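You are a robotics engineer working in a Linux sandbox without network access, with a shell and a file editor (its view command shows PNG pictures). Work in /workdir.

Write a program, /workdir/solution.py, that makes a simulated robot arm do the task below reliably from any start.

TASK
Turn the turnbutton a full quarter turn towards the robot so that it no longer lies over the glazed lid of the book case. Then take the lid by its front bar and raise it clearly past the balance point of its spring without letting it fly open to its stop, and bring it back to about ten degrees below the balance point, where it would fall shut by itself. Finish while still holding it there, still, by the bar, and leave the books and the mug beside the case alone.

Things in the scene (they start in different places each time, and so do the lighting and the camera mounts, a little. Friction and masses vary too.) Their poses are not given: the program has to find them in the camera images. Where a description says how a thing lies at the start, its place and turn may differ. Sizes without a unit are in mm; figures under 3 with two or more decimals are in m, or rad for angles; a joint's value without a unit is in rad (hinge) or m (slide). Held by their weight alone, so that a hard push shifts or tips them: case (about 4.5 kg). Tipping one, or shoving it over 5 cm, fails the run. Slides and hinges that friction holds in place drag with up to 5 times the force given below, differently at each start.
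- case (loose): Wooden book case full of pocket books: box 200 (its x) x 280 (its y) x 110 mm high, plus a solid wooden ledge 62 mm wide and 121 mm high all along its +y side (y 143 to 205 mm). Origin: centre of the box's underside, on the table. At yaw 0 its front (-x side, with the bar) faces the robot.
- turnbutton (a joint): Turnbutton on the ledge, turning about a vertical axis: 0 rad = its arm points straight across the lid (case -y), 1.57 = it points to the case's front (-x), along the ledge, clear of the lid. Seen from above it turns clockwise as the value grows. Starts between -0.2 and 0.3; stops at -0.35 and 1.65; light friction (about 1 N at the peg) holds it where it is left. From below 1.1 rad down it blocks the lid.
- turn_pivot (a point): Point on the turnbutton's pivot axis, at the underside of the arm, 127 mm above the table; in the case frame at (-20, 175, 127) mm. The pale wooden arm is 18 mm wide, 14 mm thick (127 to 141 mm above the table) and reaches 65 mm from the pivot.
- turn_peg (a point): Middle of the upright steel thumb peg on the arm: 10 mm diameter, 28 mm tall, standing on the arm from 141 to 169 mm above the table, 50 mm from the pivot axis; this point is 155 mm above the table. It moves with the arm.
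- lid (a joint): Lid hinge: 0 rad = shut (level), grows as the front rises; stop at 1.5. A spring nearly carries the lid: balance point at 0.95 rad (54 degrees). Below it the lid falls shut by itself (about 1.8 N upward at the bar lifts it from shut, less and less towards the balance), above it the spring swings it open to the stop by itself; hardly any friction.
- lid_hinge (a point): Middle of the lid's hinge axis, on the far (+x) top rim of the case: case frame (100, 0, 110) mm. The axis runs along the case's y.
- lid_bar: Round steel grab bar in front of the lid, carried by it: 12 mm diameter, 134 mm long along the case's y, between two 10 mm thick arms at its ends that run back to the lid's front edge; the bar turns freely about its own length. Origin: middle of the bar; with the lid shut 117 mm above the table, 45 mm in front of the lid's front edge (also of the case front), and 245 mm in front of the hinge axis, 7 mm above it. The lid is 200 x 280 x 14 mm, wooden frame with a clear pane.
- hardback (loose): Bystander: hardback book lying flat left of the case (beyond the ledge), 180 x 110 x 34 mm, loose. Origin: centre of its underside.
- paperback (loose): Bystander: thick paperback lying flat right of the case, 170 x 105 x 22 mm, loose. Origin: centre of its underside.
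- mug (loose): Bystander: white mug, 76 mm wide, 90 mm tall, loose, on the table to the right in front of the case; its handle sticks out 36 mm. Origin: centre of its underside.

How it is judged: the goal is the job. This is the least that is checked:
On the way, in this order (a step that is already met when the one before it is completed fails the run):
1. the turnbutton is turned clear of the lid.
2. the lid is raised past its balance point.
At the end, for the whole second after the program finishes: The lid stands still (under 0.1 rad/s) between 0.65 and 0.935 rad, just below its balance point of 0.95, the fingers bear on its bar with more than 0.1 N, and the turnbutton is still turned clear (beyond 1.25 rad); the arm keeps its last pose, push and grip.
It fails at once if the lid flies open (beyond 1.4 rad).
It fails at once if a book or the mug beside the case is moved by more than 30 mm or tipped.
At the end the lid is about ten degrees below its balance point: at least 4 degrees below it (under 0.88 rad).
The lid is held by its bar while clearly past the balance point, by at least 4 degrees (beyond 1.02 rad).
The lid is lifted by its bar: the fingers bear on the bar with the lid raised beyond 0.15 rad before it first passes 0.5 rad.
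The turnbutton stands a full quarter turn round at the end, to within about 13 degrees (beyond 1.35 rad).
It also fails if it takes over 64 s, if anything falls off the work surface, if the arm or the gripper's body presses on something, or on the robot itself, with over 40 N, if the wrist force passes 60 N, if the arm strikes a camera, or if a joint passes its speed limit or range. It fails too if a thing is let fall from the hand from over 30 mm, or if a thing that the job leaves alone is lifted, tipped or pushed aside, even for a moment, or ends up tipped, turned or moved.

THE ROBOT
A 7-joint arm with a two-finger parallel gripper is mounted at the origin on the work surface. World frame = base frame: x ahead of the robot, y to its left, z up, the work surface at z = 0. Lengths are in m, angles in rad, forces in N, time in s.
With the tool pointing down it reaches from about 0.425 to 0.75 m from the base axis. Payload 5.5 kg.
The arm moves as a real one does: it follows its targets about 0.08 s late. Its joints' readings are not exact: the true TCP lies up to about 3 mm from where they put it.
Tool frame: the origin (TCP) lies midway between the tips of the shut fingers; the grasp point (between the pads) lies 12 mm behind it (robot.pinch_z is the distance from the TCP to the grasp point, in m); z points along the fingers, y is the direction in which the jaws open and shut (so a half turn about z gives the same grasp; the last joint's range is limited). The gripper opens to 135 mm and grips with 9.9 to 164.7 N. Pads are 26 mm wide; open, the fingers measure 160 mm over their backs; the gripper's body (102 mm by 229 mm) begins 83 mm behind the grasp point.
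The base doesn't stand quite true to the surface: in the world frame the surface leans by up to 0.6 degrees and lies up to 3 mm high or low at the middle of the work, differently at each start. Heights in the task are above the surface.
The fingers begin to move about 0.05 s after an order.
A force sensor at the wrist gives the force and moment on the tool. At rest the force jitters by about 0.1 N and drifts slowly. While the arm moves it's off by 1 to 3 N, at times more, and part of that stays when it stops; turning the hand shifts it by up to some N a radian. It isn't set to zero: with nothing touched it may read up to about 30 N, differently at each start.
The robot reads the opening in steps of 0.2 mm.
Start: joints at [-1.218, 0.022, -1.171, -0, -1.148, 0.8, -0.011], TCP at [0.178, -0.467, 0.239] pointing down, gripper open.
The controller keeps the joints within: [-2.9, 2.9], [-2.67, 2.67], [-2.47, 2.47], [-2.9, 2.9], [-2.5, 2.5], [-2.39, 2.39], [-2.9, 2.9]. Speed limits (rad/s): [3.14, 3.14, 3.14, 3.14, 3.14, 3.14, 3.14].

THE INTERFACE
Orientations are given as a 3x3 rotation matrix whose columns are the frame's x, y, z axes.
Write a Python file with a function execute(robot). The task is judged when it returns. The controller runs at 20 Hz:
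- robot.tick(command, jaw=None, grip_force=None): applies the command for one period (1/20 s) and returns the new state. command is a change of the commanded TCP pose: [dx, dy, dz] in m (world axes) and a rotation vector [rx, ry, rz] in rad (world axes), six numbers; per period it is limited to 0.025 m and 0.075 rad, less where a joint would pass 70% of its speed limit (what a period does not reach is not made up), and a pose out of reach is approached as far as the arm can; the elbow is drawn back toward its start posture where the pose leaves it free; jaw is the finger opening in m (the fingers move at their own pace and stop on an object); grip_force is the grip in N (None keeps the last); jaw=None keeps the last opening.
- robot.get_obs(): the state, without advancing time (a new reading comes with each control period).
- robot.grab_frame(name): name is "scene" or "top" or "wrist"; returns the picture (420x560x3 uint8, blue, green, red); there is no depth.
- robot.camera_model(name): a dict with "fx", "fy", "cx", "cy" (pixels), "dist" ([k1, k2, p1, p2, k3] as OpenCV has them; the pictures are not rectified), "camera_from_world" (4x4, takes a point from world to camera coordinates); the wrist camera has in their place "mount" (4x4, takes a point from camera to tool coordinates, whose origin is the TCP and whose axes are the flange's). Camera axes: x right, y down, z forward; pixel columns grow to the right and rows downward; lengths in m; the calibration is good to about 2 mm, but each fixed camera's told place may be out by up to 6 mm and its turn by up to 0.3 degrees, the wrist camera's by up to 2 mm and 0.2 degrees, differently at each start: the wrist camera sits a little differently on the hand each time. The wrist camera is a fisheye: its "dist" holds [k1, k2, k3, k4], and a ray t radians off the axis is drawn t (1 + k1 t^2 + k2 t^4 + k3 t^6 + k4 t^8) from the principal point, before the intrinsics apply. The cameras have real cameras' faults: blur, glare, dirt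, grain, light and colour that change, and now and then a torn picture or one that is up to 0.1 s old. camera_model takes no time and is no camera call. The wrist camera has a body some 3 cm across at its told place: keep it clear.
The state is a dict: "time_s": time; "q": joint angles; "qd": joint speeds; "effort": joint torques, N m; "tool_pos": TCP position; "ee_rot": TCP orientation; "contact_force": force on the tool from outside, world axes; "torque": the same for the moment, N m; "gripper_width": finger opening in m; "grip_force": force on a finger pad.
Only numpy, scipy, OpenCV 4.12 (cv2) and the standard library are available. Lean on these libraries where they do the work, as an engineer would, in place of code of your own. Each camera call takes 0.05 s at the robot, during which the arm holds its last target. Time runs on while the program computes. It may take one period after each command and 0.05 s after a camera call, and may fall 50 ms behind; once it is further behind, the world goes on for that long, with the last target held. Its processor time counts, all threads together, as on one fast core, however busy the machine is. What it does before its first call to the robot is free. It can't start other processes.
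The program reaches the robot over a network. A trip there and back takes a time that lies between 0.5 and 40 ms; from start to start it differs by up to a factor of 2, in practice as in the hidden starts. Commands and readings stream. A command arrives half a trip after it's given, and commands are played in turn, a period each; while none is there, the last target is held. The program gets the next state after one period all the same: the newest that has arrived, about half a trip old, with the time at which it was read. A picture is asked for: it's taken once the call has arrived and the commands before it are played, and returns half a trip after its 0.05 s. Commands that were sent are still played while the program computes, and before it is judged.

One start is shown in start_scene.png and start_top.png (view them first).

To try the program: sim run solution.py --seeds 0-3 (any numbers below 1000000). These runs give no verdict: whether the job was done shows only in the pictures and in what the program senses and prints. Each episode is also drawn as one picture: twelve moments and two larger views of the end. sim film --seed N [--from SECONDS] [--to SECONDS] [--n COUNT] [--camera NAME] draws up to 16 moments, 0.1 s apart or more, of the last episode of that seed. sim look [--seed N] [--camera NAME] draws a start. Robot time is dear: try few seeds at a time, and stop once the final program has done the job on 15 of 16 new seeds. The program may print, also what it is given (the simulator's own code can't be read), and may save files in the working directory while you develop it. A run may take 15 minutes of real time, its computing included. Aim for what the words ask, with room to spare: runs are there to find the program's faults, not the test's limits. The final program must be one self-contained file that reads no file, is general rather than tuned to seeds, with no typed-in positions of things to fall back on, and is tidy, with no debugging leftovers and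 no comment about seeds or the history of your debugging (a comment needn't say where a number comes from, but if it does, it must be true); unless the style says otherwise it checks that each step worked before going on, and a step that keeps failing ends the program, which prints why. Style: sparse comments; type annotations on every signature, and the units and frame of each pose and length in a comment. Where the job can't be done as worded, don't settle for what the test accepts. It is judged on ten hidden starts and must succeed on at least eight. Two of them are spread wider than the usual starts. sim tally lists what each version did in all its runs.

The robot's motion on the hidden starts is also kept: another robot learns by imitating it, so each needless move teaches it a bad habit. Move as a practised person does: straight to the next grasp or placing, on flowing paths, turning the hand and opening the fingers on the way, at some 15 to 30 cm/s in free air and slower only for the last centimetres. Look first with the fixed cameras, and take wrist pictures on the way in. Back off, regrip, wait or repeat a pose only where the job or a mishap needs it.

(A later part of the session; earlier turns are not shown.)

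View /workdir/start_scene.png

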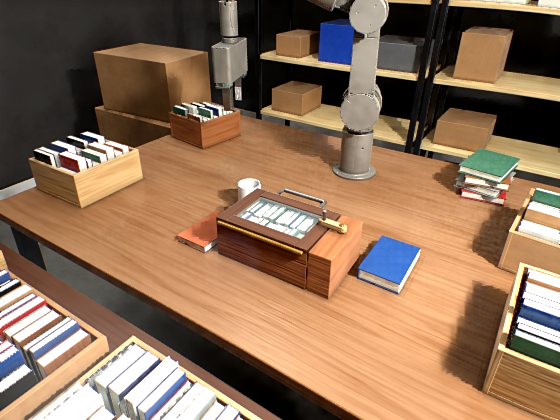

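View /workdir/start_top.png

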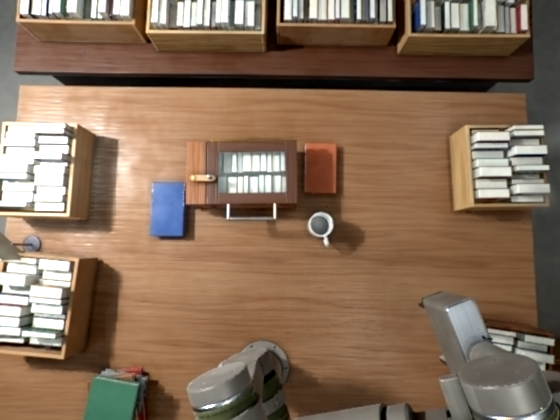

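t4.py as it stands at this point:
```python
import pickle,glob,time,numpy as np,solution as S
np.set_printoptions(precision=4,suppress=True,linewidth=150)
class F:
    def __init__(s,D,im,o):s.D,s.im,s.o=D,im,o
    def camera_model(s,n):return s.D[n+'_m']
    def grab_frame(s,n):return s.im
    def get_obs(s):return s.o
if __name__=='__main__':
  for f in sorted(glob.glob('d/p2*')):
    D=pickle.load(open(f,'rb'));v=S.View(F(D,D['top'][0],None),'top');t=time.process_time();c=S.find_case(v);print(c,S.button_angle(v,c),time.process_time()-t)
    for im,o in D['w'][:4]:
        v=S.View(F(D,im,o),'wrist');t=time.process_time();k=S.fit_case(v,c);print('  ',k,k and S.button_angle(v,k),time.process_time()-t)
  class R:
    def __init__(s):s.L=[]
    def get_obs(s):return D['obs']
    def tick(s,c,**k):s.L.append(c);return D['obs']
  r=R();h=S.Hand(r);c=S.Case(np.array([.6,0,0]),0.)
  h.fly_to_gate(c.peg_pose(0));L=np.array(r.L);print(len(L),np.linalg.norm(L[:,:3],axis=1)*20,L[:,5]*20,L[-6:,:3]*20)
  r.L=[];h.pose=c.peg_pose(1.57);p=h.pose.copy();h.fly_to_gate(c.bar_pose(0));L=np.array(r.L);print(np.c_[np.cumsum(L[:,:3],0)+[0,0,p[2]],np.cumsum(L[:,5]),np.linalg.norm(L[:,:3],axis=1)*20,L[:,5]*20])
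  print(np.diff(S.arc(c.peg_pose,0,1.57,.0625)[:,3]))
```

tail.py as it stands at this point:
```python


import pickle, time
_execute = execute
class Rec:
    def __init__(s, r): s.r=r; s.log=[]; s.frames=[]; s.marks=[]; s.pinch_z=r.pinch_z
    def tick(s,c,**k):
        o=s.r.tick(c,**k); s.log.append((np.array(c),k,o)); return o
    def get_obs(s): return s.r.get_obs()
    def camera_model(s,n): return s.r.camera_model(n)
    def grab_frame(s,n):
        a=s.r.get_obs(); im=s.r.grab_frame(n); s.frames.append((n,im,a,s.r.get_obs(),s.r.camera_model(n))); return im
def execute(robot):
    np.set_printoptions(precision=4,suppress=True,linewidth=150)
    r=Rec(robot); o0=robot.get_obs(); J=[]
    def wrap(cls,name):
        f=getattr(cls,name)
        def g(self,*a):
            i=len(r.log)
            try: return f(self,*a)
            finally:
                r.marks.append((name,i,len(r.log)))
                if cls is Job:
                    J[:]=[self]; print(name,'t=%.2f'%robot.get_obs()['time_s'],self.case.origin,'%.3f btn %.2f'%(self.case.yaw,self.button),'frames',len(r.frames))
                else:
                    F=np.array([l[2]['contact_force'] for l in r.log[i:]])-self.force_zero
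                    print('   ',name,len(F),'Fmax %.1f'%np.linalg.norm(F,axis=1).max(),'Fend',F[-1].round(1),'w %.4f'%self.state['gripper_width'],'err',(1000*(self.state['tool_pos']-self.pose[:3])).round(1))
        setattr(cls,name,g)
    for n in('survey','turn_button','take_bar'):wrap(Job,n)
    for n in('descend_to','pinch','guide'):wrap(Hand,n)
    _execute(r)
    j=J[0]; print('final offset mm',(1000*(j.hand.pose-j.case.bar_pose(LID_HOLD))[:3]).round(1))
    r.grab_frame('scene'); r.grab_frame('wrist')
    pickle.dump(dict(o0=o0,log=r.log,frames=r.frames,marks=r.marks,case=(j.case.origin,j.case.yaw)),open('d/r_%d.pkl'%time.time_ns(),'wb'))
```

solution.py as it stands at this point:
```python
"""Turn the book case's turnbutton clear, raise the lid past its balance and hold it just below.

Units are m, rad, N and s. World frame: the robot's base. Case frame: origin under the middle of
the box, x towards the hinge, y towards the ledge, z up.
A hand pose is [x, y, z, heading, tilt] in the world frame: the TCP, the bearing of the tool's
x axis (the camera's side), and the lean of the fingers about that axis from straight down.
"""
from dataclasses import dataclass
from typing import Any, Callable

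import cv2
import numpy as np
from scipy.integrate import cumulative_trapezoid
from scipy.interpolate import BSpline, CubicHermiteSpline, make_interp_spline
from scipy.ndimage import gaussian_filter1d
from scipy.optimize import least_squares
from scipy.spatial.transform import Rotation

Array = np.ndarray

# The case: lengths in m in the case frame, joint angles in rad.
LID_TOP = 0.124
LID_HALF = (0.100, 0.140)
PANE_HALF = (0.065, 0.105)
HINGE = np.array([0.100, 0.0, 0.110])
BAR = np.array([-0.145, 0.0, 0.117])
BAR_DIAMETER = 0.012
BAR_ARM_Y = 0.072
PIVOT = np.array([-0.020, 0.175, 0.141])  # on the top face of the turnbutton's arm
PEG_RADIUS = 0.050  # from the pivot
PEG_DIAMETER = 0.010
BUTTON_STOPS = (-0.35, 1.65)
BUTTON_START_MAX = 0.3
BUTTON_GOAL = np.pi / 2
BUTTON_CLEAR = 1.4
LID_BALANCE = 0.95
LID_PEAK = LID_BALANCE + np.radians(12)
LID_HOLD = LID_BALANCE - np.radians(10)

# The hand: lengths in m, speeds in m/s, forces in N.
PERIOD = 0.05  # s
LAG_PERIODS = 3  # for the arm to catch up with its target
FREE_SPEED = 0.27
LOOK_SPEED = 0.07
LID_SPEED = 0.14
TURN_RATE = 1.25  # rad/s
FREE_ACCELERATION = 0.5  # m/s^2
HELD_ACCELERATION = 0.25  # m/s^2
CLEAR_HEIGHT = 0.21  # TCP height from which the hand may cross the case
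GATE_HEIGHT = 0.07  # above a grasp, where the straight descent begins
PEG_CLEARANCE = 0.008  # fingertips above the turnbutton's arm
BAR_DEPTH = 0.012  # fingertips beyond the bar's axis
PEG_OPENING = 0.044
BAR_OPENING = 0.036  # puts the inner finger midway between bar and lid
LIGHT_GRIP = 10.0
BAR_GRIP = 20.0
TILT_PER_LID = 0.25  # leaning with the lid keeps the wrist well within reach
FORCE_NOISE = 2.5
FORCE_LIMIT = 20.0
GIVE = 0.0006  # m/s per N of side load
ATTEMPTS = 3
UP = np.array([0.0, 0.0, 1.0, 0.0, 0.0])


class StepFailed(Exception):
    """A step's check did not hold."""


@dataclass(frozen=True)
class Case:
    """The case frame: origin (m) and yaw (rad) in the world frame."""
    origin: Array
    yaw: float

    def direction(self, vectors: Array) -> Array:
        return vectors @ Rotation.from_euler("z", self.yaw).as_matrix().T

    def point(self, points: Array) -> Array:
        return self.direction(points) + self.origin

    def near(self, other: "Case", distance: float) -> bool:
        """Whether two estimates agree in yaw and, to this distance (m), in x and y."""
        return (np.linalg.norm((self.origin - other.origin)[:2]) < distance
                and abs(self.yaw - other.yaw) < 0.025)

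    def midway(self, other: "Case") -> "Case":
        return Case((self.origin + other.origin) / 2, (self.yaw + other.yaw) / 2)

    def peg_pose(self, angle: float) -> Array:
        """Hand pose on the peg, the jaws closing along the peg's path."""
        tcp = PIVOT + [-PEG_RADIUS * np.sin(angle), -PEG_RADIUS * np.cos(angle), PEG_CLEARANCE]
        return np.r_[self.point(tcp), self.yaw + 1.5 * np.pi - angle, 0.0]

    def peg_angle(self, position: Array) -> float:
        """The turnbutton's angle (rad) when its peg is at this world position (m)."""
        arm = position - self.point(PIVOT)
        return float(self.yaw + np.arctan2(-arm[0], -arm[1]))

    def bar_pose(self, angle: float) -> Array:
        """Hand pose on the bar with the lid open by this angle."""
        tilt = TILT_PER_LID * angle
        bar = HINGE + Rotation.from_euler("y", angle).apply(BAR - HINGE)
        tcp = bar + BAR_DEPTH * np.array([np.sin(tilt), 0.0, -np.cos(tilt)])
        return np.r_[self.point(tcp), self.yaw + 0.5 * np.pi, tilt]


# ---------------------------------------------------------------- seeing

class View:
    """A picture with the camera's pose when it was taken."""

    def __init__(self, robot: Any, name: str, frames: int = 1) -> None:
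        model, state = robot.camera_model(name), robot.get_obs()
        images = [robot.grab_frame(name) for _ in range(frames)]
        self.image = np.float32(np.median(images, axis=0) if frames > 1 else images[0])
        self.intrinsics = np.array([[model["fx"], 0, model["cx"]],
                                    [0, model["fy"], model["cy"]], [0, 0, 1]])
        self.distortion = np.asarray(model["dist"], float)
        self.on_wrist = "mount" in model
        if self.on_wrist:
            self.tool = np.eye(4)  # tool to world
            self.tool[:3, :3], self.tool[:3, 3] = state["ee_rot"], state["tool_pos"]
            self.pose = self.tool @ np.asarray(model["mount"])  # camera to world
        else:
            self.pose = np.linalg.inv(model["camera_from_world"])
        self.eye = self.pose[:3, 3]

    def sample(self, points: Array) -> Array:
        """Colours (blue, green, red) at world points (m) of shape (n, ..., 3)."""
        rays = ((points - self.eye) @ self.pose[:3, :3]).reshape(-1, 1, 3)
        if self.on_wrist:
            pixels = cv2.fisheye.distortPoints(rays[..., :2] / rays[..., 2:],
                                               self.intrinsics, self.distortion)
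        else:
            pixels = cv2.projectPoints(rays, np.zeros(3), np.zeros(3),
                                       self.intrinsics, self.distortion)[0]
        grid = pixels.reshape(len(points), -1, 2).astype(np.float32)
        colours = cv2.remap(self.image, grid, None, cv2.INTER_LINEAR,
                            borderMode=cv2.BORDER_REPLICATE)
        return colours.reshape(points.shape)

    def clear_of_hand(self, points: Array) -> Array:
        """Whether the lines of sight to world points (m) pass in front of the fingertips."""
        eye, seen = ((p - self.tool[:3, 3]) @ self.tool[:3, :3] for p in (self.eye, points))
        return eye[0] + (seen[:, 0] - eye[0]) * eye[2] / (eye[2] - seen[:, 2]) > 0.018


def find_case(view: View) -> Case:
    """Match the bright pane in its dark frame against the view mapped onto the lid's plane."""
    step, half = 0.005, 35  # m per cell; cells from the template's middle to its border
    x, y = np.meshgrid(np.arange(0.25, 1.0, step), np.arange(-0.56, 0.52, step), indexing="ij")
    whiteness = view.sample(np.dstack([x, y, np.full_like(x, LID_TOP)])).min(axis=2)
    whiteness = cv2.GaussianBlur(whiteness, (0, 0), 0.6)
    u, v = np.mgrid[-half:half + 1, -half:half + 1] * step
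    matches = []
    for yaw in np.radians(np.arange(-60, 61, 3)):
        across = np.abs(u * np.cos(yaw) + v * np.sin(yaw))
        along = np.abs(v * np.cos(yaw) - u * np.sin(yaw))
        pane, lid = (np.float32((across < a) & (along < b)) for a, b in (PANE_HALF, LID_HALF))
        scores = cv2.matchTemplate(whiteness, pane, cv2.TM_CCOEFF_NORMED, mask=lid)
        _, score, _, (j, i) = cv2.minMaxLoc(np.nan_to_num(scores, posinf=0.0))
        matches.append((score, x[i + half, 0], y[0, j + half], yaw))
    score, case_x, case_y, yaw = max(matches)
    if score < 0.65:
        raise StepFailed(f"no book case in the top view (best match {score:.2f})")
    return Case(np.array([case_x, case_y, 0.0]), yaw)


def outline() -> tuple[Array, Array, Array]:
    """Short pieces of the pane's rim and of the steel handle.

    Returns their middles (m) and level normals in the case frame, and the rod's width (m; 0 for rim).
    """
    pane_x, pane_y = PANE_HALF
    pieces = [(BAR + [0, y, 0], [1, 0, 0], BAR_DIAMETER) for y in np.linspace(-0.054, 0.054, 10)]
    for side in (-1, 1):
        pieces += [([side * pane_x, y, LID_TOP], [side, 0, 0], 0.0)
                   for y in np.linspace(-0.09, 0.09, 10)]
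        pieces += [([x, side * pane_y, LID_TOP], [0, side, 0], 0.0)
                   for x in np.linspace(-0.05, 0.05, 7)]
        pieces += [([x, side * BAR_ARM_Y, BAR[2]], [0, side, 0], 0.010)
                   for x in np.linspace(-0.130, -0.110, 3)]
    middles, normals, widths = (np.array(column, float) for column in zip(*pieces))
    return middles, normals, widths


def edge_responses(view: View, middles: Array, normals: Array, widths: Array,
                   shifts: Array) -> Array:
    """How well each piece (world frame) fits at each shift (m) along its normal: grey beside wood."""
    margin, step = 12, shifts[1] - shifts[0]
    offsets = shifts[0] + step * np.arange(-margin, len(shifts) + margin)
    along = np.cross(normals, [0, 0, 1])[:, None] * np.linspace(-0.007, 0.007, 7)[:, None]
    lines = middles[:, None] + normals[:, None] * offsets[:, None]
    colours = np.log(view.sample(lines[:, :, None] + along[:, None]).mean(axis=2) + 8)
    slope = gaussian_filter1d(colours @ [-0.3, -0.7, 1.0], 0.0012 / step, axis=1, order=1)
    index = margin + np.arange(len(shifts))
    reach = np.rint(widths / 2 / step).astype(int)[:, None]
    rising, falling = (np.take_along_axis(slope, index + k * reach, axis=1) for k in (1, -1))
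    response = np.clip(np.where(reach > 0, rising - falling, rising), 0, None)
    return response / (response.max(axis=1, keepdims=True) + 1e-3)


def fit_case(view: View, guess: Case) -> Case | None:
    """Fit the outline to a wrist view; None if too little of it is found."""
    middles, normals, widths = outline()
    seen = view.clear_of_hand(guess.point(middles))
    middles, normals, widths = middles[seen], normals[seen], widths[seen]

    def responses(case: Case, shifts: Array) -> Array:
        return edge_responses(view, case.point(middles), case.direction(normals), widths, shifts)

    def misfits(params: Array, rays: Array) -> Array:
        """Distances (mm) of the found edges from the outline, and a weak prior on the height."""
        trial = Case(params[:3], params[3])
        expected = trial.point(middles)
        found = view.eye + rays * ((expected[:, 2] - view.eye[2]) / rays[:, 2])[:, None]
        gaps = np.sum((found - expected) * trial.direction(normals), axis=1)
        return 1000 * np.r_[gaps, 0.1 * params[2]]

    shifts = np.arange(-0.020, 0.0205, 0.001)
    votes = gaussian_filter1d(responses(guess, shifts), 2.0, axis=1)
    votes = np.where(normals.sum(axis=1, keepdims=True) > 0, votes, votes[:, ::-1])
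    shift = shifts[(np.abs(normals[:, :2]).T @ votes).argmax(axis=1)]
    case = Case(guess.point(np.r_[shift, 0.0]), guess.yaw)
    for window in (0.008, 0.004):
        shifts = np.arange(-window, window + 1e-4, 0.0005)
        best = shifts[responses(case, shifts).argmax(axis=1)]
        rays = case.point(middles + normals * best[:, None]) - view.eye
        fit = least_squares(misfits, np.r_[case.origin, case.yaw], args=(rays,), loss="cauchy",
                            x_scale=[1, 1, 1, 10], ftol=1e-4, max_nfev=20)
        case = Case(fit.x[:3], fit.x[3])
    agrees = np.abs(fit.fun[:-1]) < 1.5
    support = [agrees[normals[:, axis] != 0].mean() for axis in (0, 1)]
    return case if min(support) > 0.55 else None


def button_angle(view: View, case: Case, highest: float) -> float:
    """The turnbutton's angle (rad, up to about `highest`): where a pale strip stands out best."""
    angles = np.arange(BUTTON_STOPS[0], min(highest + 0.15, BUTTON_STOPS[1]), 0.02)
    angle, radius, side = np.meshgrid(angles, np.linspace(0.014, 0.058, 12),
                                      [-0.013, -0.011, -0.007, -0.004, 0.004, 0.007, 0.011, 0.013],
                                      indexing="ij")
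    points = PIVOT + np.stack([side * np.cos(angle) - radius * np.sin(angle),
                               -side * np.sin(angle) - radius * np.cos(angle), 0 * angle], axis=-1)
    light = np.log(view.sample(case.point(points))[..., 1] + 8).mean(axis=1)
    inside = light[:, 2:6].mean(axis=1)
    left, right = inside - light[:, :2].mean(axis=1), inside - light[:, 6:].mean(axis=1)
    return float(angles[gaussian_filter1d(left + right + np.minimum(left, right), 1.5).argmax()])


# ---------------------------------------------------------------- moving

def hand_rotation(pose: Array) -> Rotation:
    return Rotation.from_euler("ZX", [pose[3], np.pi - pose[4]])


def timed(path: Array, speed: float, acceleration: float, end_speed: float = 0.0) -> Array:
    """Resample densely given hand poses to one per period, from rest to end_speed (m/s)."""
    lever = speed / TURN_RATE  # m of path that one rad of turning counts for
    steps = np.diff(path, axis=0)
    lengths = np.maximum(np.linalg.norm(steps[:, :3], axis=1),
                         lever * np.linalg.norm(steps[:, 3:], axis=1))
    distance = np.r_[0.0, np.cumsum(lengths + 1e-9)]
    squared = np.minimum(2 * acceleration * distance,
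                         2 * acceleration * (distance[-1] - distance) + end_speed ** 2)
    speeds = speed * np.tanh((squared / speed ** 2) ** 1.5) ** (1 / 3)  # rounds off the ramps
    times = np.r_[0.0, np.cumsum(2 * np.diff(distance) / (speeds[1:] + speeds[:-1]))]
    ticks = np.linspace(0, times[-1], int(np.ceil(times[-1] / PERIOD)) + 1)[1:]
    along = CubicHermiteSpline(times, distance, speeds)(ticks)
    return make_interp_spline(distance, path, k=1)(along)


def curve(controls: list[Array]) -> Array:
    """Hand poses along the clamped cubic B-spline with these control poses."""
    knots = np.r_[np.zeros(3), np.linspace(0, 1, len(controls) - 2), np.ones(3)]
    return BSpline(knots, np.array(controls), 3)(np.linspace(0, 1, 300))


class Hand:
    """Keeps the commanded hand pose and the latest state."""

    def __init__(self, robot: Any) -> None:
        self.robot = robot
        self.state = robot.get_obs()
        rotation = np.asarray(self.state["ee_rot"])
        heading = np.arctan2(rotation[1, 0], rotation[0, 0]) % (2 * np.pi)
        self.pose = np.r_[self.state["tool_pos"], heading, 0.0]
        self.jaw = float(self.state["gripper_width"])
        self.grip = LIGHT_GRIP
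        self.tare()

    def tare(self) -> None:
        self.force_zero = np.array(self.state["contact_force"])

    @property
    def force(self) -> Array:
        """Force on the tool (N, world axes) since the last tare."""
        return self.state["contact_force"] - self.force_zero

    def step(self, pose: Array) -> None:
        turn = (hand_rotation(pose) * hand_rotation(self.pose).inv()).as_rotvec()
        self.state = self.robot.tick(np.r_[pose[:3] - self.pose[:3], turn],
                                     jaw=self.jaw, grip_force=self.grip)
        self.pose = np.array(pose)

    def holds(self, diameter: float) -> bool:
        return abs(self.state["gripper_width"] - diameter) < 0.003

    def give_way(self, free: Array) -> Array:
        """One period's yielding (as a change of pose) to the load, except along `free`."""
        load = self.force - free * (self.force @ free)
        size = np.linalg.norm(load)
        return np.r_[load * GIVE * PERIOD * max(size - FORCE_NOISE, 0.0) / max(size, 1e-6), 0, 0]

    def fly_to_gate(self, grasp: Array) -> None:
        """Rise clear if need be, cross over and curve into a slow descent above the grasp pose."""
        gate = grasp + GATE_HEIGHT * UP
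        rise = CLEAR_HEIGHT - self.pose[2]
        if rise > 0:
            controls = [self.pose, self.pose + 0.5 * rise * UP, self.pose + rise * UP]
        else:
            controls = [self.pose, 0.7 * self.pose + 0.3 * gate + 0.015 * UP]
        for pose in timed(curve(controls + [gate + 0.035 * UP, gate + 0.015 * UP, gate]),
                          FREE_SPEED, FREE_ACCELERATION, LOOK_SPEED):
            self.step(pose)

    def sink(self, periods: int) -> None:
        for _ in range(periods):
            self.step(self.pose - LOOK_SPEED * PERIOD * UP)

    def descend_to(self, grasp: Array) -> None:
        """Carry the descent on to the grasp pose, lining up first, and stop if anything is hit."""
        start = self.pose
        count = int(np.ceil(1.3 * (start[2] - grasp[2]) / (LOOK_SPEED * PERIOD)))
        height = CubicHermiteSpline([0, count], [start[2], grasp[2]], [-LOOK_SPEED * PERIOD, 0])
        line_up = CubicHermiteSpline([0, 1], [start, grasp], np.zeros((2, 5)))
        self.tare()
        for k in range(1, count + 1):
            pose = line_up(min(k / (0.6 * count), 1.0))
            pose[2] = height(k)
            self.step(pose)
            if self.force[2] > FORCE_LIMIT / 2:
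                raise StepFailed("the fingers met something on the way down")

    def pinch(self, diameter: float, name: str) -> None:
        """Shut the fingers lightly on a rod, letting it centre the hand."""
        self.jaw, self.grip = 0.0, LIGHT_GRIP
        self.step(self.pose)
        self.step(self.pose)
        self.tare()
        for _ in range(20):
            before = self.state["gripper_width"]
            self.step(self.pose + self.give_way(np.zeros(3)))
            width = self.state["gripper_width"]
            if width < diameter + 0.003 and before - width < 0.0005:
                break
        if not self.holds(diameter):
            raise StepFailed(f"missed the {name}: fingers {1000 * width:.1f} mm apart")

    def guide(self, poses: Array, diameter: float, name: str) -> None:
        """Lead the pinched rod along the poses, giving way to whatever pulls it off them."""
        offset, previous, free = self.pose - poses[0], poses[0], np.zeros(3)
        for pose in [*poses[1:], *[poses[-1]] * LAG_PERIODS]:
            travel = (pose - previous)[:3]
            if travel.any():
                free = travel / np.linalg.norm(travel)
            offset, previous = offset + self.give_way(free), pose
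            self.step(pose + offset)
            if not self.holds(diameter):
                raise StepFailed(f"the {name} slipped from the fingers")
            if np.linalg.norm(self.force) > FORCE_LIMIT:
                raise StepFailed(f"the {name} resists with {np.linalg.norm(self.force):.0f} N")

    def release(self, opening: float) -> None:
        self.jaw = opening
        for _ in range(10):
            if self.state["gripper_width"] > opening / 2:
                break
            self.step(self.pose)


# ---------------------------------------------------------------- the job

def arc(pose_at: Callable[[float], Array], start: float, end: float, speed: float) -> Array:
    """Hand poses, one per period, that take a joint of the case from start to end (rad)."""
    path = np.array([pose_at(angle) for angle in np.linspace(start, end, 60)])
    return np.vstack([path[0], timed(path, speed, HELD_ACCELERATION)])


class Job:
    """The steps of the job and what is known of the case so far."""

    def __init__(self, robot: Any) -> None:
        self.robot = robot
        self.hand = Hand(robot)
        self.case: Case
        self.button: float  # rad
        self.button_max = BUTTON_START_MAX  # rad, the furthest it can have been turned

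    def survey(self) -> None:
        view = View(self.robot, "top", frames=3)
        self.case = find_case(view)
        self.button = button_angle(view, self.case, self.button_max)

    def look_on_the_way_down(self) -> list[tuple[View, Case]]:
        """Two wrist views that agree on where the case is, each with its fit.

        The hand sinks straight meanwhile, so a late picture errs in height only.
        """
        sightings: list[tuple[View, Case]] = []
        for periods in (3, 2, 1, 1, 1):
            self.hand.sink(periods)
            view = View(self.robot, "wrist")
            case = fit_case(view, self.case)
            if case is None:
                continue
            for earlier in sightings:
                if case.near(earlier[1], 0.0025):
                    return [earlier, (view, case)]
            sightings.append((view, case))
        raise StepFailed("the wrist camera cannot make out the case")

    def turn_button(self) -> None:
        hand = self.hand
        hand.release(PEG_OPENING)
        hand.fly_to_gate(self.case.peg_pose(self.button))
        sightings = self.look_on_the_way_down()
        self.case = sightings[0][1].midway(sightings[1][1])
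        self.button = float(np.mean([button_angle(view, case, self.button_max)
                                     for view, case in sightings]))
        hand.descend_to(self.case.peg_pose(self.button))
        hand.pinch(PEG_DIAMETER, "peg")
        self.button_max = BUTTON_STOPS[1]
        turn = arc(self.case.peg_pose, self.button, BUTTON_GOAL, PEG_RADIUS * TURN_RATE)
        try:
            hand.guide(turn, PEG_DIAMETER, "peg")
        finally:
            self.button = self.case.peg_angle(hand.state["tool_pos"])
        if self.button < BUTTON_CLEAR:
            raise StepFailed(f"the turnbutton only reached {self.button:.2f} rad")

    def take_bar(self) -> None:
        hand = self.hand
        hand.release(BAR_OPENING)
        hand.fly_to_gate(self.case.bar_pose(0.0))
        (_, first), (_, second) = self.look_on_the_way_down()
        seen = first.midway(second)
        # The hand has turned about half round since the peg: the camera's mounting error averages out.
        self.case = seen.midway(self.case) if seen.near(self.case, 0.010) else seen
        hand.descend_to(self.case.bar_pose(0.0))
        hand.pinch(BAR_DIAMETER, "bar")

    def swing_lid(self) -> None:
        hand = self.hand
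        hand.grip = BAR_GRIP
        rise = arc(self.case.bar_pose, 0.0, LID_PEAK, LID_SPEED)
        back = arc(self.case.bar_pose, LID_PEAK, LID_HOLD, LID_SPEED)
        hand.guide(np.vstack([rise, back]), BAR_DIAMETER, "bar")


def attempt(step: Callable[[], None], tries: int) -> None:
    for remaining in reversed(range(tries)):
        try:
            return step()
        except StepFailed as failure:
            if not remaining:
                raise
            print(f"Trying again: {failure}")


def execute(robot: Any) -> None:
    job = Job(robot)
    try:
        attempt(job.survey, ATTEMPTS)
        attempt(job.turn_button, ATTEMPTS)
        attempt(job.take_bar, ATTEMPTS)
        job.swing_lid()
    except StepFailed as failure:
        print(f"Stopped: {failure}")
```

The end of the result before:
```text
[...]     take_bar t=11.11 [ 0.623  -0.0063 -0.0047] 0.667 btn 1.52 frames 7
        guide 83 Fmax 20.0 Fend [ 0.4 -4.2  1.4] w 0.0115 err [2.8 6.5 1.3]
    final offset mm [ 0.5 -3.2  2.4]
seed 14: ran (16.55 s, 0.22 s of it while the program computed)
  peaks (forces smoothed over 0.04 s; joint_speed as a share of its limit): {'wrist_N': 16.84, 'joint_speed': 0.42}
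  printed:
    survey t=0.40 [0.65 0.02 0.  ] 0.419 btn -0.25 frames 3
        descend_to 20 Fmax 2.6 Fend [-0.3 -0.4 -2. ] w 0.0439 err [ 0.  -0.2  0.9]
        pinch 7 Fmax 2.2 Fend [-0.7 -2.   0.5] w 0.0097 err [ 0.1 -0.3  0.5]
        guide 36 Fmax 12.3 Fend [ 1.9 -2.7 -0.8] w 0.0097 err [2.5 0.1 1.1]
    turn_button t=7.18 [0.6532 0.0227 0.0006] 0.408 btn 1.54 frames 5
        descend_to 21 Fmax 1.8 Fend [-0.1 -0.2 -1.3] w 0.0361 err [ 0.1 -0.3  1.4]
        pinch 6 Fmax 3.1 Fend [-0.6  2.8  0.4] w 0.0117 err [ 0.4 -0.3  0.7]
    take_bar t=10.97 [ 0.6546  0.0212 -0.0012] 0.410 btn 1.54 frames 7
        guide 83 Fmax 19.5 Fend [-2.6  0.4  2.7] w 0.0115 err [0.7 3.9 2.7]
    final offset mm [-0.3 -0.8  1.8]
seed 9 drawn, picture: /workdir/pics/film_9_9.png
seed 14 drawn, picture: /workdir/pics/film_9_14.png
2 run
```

```bash
cd /workdir; cat > t7.py <<'E'
import pickle,glob,sys,numpy as np,solution as S
import matplotlib; matplotlib.use('Agg'); import matplotlib.pyplot as P
fs=sorted(glob.glob('d/r_*'))[-int(sys.argv[1]):]
fig,ax=P.subplots(3,len(fs),figsize=(20,11),squeeze=False)
for c_,f in enumerate(fs):
    D=pickle.load(open(f,'rb'));c=S.Case(*D['case']);L=D['log'];Rz=c.direction(np.eye(3)).T
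    i=[m for m in D['marks'] if m[0]=='pinch'][-1][1]
    F=np.array([l[2]['contact_force'] for l in L[i:]]);F=(F-F[1])@Rz
    p=(np.array([l[2]['tool_pos'] for l in L[i:]])-c.origin)@Rz+[0,0,.012]-S.HINGE
    r=np.hypot(p[:,0],p[:,2]);u=p/r[:,None]
    ax[0,c_].plot(np.c_[F[:,0]*u[:,0]+F[:,2]*u[:,2],F[:,1],F[:,0]*u[:,2]-F[:,2]*u[:,0]]);ax[0,c_].legend(['rad','y','tan']);ax[0,c_].grid()
    ax[1,c_].plot(np.c_[r-.245,p[:,1]]*1000);ax[1,c_].grid()
    ax[2,c_].plot([l[2]['qd'] for l in L[i:]]);ax[2,c_].legend(list('1234567'));ax[2,c_].grid()
P.tight_layout();P.savefig('m.png',dpi=90)
E
python3 t7.py 4
```

View /workdir/m.png

```text
Traceback (most recent call last):
  File "/workdir/t7.py", line 2, in <module>
    import matplotlib; matplotlib.use('Agg'); import matplotlib.pyplot as P
    ^^^^^^^^^^^^^^^^^
ModuleNotFoundError: No module named 'matplotlib'
```

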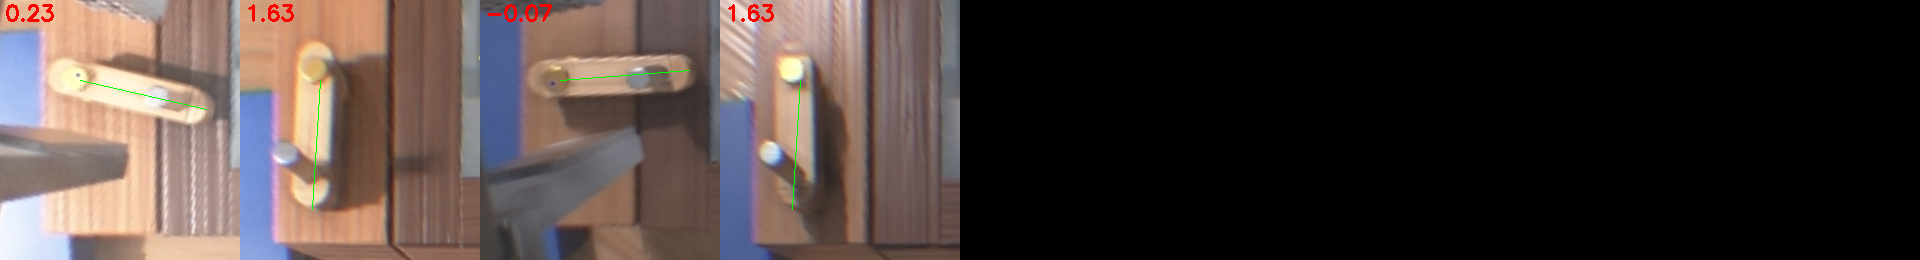

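```bash
cd /workdir; cat > t7.py <<'E'
import pickle,glob,sys,numpy as np,solution as S,cv2
C=[(255,0,0),(0,160,0),(0,0,255),(200,200,0),(200,0,200),(0,160,255),(0,0,0)]
def plot(Y,lim,t):
    im=np.full((300,480,3),255,'u1')
    for g in range(-4,5):cv2.line(im,(0,150+g*37),(480,150+g*37),(220,)*3 if g else (120,)*3)
    for k,y in enumerate(np.array(Y).T):cv2.polylines(im,[np.int32(np.c_[np.linspace(0,470,len(y)),150-y/lim*148])],False,C[k],1,cv2.LINE_AA)
    cv2.putText(im,t+' +-%g'%lim,(5,15),0,.5,0);return im
cols=[]
for f in sorted(glob.glob('d/r_*'))[-int(sys.argv[1]):]:
    D=pickle.load(open(f,'rb'));c=S.Case(*D['case']);L=D['log'];Rz=c.direction(np.eye(3)).T
    i=[m for m in D['marks'] if m[0]=='pinch'][-1][1]
    F=np.array([l[2]['contact_force'] for l in L[i:]]);F=(F-F[1])@Rz
    p=(np.array([l[2]['tool_pos']-.012*l[2]['ee_rot'][:,2] for l in L[i:]])-c.origin)@Rz-S.HINGE
    r=np.hypot(p[:,0],p[:,2]);u=p/r[:,None]
    cols.append(np.vstack([plot(np.c_[F[:,0]*u[:,0]+F[:,2]*u[:,2],F[:,1],F[:,0]*u[:,2]-F[:,2]*u[:,0]],20,'F rad(b) y(g) tan(r)'),plot(np.c_[r-.245,p[:,1]]*1000,8,'rad,y mm'),plot([l[2]['qd'] for l in L[i:]],.8,'qd b g r cyan mag orange blk')]))
cv2.imwrite('m.png',np.hstack(cols))
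E
python3 t7.py 4
```

View /workdir/m.png

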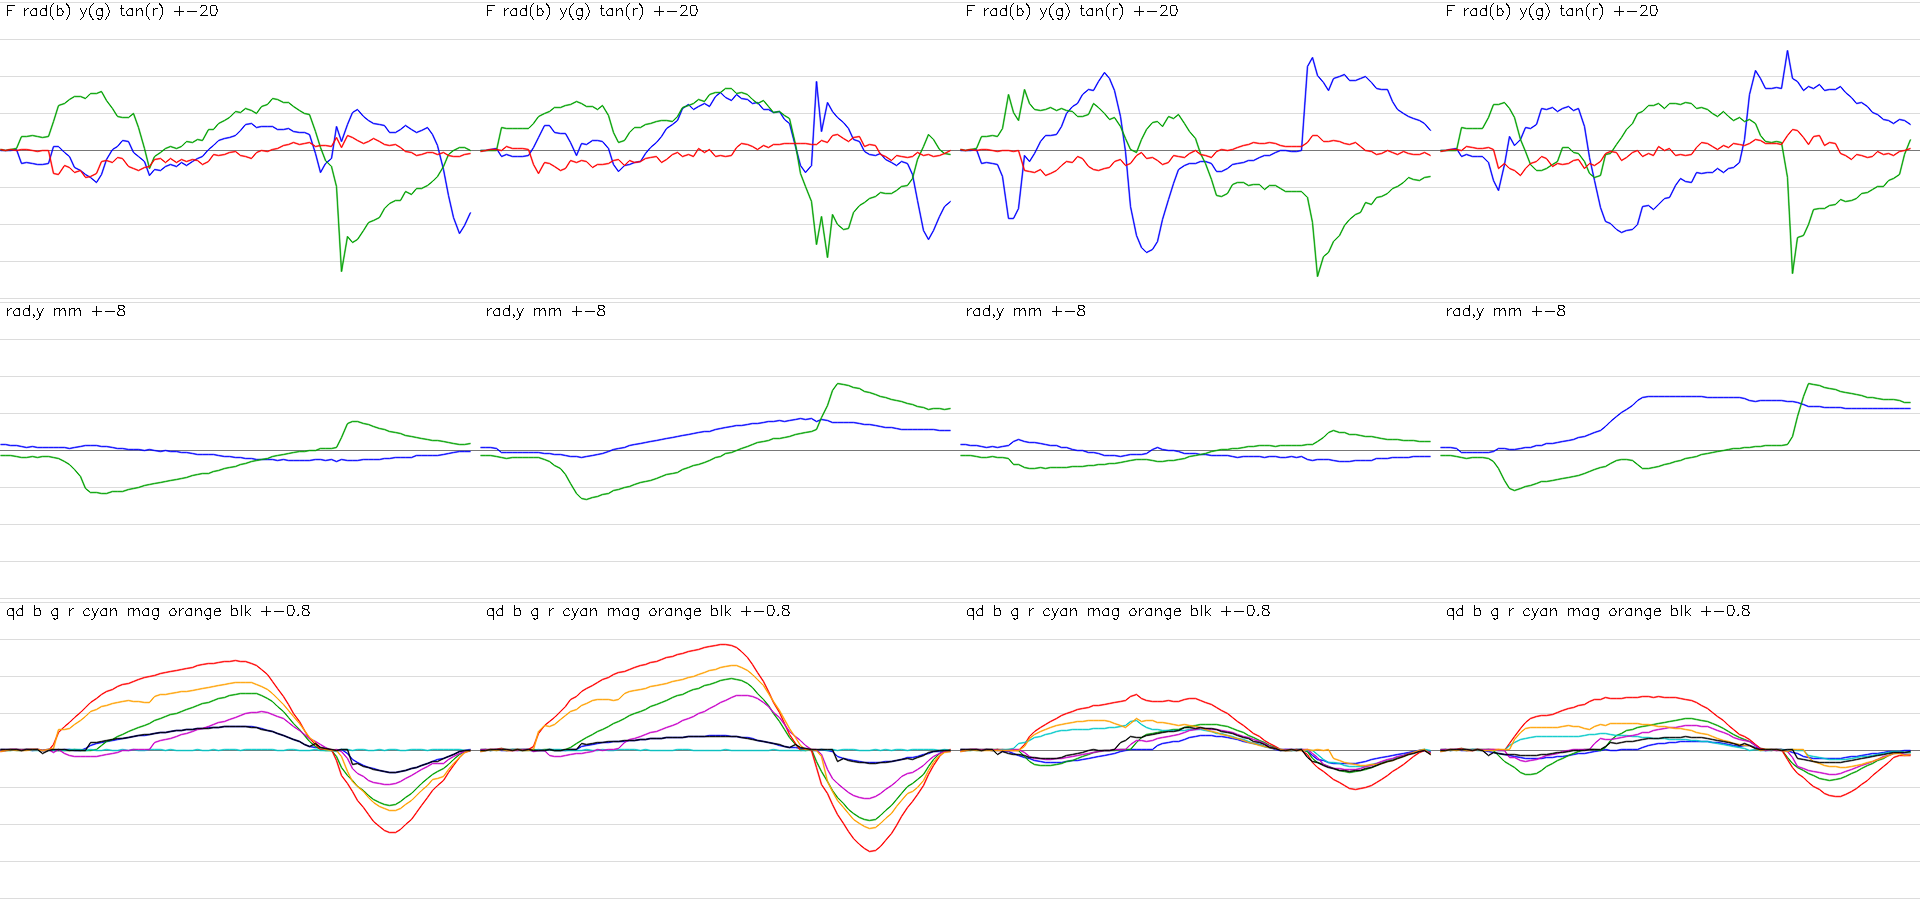

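```bash
cd /workdir; python3 - <<'E'
s=open('solution.py').read()
def rep(a,b):
    global s
    assert s.count(a)==1,a
    s=s.replace(a,b)
rep('''LIGHT_GRIP = 10.0
BAR_GRIP = 20.0
TILT_PER_LID = 0.25  # leaning with the lid keeps the wrist well within reach
FORCE_NOISE = 2.5
FORCE_LIMIT = 20.0
''','''GRIP = 12.0  # light, so that a rod slides in the fingers before the case is dragged
FORCE_NOISE = 2.5
BLOCKED_FORCE = 12.0  # against the motion
FORCE_LIMIT = 35.0  # in any direction
''')
rep('''        """Hand pose on the bar with the lid open by this angle."""
        tilt = TILT_PER_LID * angle
''','''        """Hand pose on the bar at this lid angle (rad); it leans only if the case is far to reach."""
        tilt = angle * np.interp(np.linalg.norm(self.origin[:2]), [0.67, 0.73], [0.0, 0.25])
''')
rep('''        return np.r_[self.point(tcp), self.yaw + 0.5 * np.pi, tilt]
''','''        return np.r_[self.point(tcp), self.yaw + 0.5 * np.pi, tilt]

    def lid_angle(self, position: Array) -> float:
        """The lid's angle (rad) when its bar is at this world position (m)."""
        arm, shut = position - self.point(HINGE), BAR - HINGE
        ahead = arm @ self.direction(np.array([-1.0, 0.0, 0.0]))
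        return float(np.arctan2(arm[2], ahead) - np.arctan2(shut[2], -shut[0]))
''')
rep('"""Hand pose on the peg, the jaws closing along the peg\'s path."""','"""Hand pose on the peg at this turnbutton angle (rad), the jaws closing along its path."""')
rep("        self.grip = LIGHT_GRIP\n","")
rep("grip_force=self.grip","grip_force=GRIP")
rep("self.jaw, self.grip = 0.0, LIGHT_GRIP","self.jaw = 0.0")
rep('''            if self.force[2] > FORCE_LIMIT / 2:
''','''            if self.force[2] > BLOCKED_FORCE:
                self.halt()
''')
rep('''    def holds(''','''    def halt(self) -> None:
        """Take the target back to where the lagging arm is."""
        self.step(np.r_[self.state["tool_pos"], self.pose[3:]])

    def holds(''')
rep('''        """Lead the pinched rod along the poses, giving way to whatever pulls it off them."""''','''        """Lead the pinched rod along the poses, giving way sideways; end early if it is blocked."""''')
rep('''            if np.linalg.norm(self.force) > FORCE_LIMIT:
                raise StepFailed(f"the {name} resists with {np.linalg.norm(self.force):.0f} N")
''','''            if -self.force @ free > BLOCKED_FORCE or np.linalg.norm(self.force) > FORCE_LIMIT:
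                self.halt()
                return
''')
a=s.index('    def swing_lid(');
s=s[:a]+'''    def swing_lid(self, start: float, end: float) -> None:
        """Lead the lid from one angle to another (rad) and check that it got there."""
        hand = self.hand
        hand.guide(arc(self.case.bar_pose, start, end, LID_SPEED), BAR_DIAMETER, "bar")
        bar = hand.state["tool_pos"] - BAR_DEPTH * np.asarray(hand.state["ee_rot"])[:, 2]
        angle = self.case.lid_angle(bar)
        if abs(angle - end) > LID_TOLERANCE:
            raise StepFailed(f"the lid stopped at {angle:.2f} rad on its way to {end:.2f} rad")
        print(f"Lid at {angle:.2f} rad")

    def work_lid(self) -> None:
        self.take_bar()
        self.swing_lid(0.0, LID_PEAK)
        self.swing_lid(LID_PEAK, LID_HOLD)

    def attempt(self, step: Callable[[], None], keep_bar: bool = False) -> None:
        """Run a step, again if it fails; with keep_bar, never at the price of dropping the lid."""
        for remaining in reversed(range(ATTEMPTS)):
            try:
                return step()
            except StepFailed as failure:
                if not remaining or (keep_bar and self.hand.holds(BAR_DIAMETER)):
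                    raise
                print(f"Trying again: {failure}")


def execute(robot: Any) -> None:
    job = Job(robot)
    try:
        job.attempt(job.survey)
        job.attempt(job.turn_button)
        job.attempt(job.work_lid, keep_bar=True)
    except StepFailed as failure:
        print(f"Stopped: {failure}")
'''
rep('''reached {self.button:.2f} rad")
''','''reached {self.button:.2f} rad")
        print(f"Turnbutton at {self.button:.2f} rad")
''')
rep("LID_HOLD = LID_BALANCE - np.radians(10)\n","LID_HOLD = LID_BALANCE - np.radians(10)\nLID_TOLERANCE = 0.07\n")
open('solution.py','w').write(s)
t=open('tail.py').read()
t=t.replace("    _execute(r)\n","    s0=[robot.grab_frame('scene') for _ in range(3)]\n    _execute(r)\n    s1=[robot.grab_frame('scene') for _ in range(3)]\n").replace("dict(o0=o0,","dict(o0=o0,s0=s0,s1=s1,")
open('tail.py','w').write(t)
E
cat solution.py tail.py > dev.py; sim run dev.py --seeds 11,19,25,28,44 | grep -v drawn
cat > t8.py <<'E'
import pickle,glob,sys,numpy as np,solution as S,cv2
from t4 import F
# movement of the case (ledge/rear faces) between first and last scene picture
out=[]
for f in sorted(glob.glob('d/r_*'))[-int(sys.argv[1]):]:
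    D=pickle.load(open(f,'rb'));c=S.Case(*D['case']);m=D['frames'][-2][4];T=m['camera_from_world']
    K=np.array([[m['fx'],0,m['cx']],[0,m['fy'],m['cy']],[0,0,1]])
    pr=lambda P:cv2.projectPoints(c.point(np.array(P,float)),cv2.Rodrigues(T[:3,:3])[0],T[:3,3].copy(),K,m['dist'])[0][:,0]
    a,b=(np.median(D[k],0).astype('f4') for k in('s0','s1'))
    g=lambda x:(lambda l:cv2.GaussianBlur(l,(0,0),.8)-cv2.GaussianBlur(l,(0,0),2.5))(np.log(x.mean(2)+10))
    res=[]
    for P in([.1,.18,.02],[.1,-.13,.01]):
        u,v=pr([P])[0].astype(int);w=12
        M=np.eye(2,3,dtype='f4');M[:,2]=4
        try:res.append((cv2.findTransformECC(g(a)[v-w:v+w,u-w:u+w].copy(),g(b)[v-w-4:v+w+4,u-w-4:u+w+4].copy(),M,cv2.MOTION_TRANSLATION,(3,50,1e-4),None,1)[1][:,2]-4).round(2))
        except cv2.error:res.append(None)
    print('px shift (1px~2.4mm)',res)
    u,v=pr([[0,.03,.12]])[0].astype(int)
    cr=lambda x:cv2.getRectSubPix(np.clip(x,0,255).astype('u1'),(300,220),(float(u),float(v)))
    out.append(np.hstack([cr(b),cr(128+(g(b)-g(a))*400)[...,None].repeat(3,2)]))
while len(out)%3:out.append(0*out[0])
cv2.imwrite('m.png',np.vstack([np.hstack(out[i:i+3]) for i in range(0,len(out),3)]))
E
python3 t8.py 5
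```

View /workdir/m.png

```text
seed 11: ran (16.56 s, 0.23 s of it while the program computed)
  peaks (forces smoothed over 0.04 s; joint_speed as a share of its limit): {'wrist_N': 22.85, 'joint_speed': 0.42}
  printed:
    survey t=0.58 [ 0.595 -0.085  0.   ] -0.262 btn 0.05 frames 3
        descend_to 22 Fmax 2.1 Fend [-0.6 -0.3 -0.8] w 0.0439 err [ 0.1 -0.2  1.1]
        pinch 7 Fmax 2.2 Fend [-0.  -2.   0.6] w 0.0095 err [ 0.3 -0.3  0.6]
        guide 32 Fmax 23.6 Fend [ 3.7 -4.4 -9.4] w 0.0095 err [ 0.4 -0.6 -3.6]
    Turnbutton at 1.54 rad
    turn_button t=7.00 [ 0.6065 -0.0804 -0.005 ] -0.278 btn 1.54 frames 5
        descend_to 20 Fmax 1.2 Fend [-0.   0.2 -0.8] w 0.0361 err [ 0.4 -0.4  2.2]
        pinch 6 Fmax 3.5 Fend [-2.3  0.9  1.4] w 0.0117 err [ 0.2 -0.3  0.7]
    take_bar t=10.72 [ 0.6063 -0.0836 -0.0051] -0.269 btn 1.54 frames 7
        guide 56 Fmax 10.0 Fend [ 4.4  1.7 -8.2] w 0.0117 err [ 1.1 -0.3 -0.7]
    Lid at 1.15 rad
        guide 29 Fmax 12.6 Fend [ 0.4 -7.8 -2.9] w 0.0117 err [-0.2 -3.   0.2]
    Lid at 0.77 rad
    final offset mm [-1.9  3.2  0.9]
seed 19: ran (17.06 s, 0.23 s of it while the program computed)
  peaks (forces smoothed over 0.04 s; joint_speed as a share of its limit): {'wrist_N': 20.67, 'joint_speed': 0.43}
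  printed:
    survey t=0.58 [0.56  0.135 0.   ] -0.052 btn -0.01 frames 3
        descend_to 19 Fmax 2.6 Fend [ 0.2 -0.6 -1.7] w 0.0439 err [-0.2 -0.3  0.1]
        pinch 7 Fmax 3.5 Fend [-1.8 -2.7  1.1] w 0.0095 err [ 0.  -0.2  0.4]
        guide 34 Fmax 10.8 Fend [-3.2 -3.1  0.9] w 0.0095 err [ 0.  -0.5  1.2]
    Turnbutton at 1.54 rad
    turn_button t=7.50 [0.5578 0.1357 0.0015] -0.073 btn 1.54 frames 5
        descend_to 20 Fmax 2.2 Fend [-0.1 -0.2 -1.9] w 0.0361 err [ 0.4 -0.2  2.1]
        pinch 6 Fmax 3.1 Fend [-0.1 -3.  -0.1] w 0.0117 err [ 0.9 -0.1  1.4]
    take_bar t=11.22 [0.5569 0.1341 0.0008] -0.066 btn 1.54 frames 7
        guide 56 Fmax 7.6 Fend [-1.4 -2.5  4.5] w 0.0117 err [-0.6 -0.6  1.3]
    Lid at 1.16 rad
        guide 29 Fmax 21.8 Fend [ 3.1 -4.7 -3.9] w 0.0117 err [ 1.1 -1.9  0.3]
    Lid at 0.78 rad
    final offset mm [-1.   0.3  2.5]
seed 25: ran (16.25 s, 0.24 s of it while the program computed)
  peaks (forces smoothed over 0.04 s; joint_speed as a share of its limit): {'wrist_N': 21.11, 'joint_speed': 0.42}
  printed:
    survey t=0.62 [ 0.575 -0.245  0.   ] -0.105 btn 0.07 frames 3
        descend_to 21 Fmax 1.6 Fend [-0.5  0.2 -1.2] w 0.0439 err [ 0.1 -0.2  1.2]
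        pinch 7 Fmax 4.9 Fend [-3.  -3.   1.2] w 0.0095 err [ 0.1 -0.3  0.6]
        guide 33 Fmax 22.6 Fend [  2.3  -4.9 -10. ] w 0.0095 err [ 1.6 -1.  -3.6]
    Turnbutton at 1.52 rad
    turn_button t=6.64 [ 0.5852 -0.2465 -0.0017] -0.105 btn 1.52 frames 5
        descend_to 20 Fmax 1.3 Fend [-0.3  0.2 -0.7] w 0.0361 err [ 0.5 -0.5  2.6]
        pinch 6 Fmax 4.5 Fend [-3.2 -1.1  1.8] w 0.0117 err [ 0.1 -0.4  0.7]
    take_bar t=10.38 [ 0.5836 -0.2487 -0.0024] -0.102 btn 1.52 frames 7
        guide 56 Fmax 11.7 Fend [ 3.2 -7.7 -8.2] w 0.0117 err [ 1.1 -4.  -1.5]
    Lid at 1.16 rad
        guide 29 Fmax 19.7 Fend [ 4.4 -1.4 -5.5] w 0.0117 err [ 1.9  0.1 -0.4]
    Lid at 0.78 rad
    final offset mm [-0.6  0.3  0.6]
seed 28: ran (16.87 s, 0.23 s of it while the program computed)
  peaks (forces smoothed over 0.04 s; joint_speed as a share of its limit): {'wrist_N': 24.3, 'joint_speed': 0.42}
  printed:
    survey t=0.57 [ 0.56  -0.015  0.   ] -0.576 btn 0.07 frames 3
        descend_to 21 Fmax 1.5 Fend [-0.  -0.3 -0.6] w 0.0439 err [0.  0.  1.2]
        pinch 7 Fmax 1.4 Fend [-1.  -0.6  0.6] w 0.0095 err [ 0.1 -0.3  0.6]
        guide 36 Fmax 26.1 Fend [-4.  -0.3 -1.7] w 0.0095 err [ 0.1 -4.4 -4.7]
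    Turnbutton at 1.48 rad
    turn_button t=7.29 [ 0.5625 -0.017  -0.0024] -0.563 btn 1.48 frames 5
        descend_to 18 Fmax 1.2 Fend [-0.2 -0.  -0.7] w 0.0361 err [ 0.8 -0.4  3. ]
        pinch 6 Fmax 2.0 Fend [-0.4 -0.8  1.8] w 0.0117 err [ 1.1 -0.4  0.9]
    take_bar t=11.03 [ 0.5624 -0.0172 -0.0009] -0.566 btn 1.48 frames 8
        guide 56 Fmax 6.7 Fend [-1.6 -1.1  4.2] w 0.0117 err [-1.3 -0.1  0.8]
    Lid at 1.16 rad
        guide 29 Fmax 20.4 Fend [ 1.2 -6.4 -5.1] w 0.0117 err [ 0.4 -1.7  0.3]
    Lid at 0.78 rad
    final offset mm [-0.   1.   2.3]
seed 44: ran (16.62 s, 0.2 s of it while the program computed)
  peaks (forces smoothed over 0.04 s; joint_speed as a share of its limit): {'wrist_N': 10.65, 'joint_speed': 0.43}
  printed:
    survey t=0.55 [0.545 0.025 0.   ] 0.628 btn 0.03 frames 3
        descend_to 21 Fmax 1.9 Fend [-0.3  0.3 -0.9] w 0.0439 err [-0.  -0.3  0.8]
        pinch 7 Fmax 4.0 Fend [-1.2 -3.7  0.8] w 0.0095 err [ 0.2 -0.2  0.6]
        guide 31 Fmax 10.2 Fend [ 2.4 -2.9 -2.5] w 0.0095 err [2.6 0.2 0.9]
    Turnbutton at 1.53 rad
    turn_button t=7.07 [ 0.5453  0.0325 -0.0029] 0.611 btn 1.53 frames 5
        descend_to 20 Fmax 1.7 Fend [-0.3 -0.2 -0.5] w 0.0361 err [ 0.  -0.3  1.1]
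        pinch 6 Fmax 3.2 Fend [ 0.4  3.1 -0.2] w 0.0117 err [ 0.3 -0.3  0.5]
    take_bar t=10.78 [ 0.5457  0.0302 -0.0038] 0.612 btn 1.53 frames 7
        guide 56 Fmax 9.8 Fend [-0.4  2.  -0.9] w 0.0117 err [ 0.6 -3.3 -1.7]
    Lid at 1.15 rad
        guide 29 Fmax 15.5 Fend [ 3.   2.5 -4.5] w 0.0117 err [0.2 0.6 0.4]
    Lid at 0.78 rad
    final offset mm [-1.4  1.6  1. ]
5 run
px shift (1px~2.4mm) [array([0.95, 0.39], dtype=float32), array([-0.31,  0.07], dtype=float32)]
px shift (1px~2.4mm) [array([ 0.29, -0.17], dtype=float32), array([-0.09, -0.07], dtype=float32)]
px shift (1px~2.4mm) [array([ 1.1 , -0.25], dtype=float32), array([-0.14, -0.2 ], dtype=float32)]
px shift (1px~2.4mm) [array([-0.8 , -0.11], dtype=float32), array([ 0.27, -0.29], dtype=float32)]
px shift (1px~2.4mm) [array([ 0.59, -0.51], dtype=float32), array([0.54, 0.17], dtype=float32)]
```

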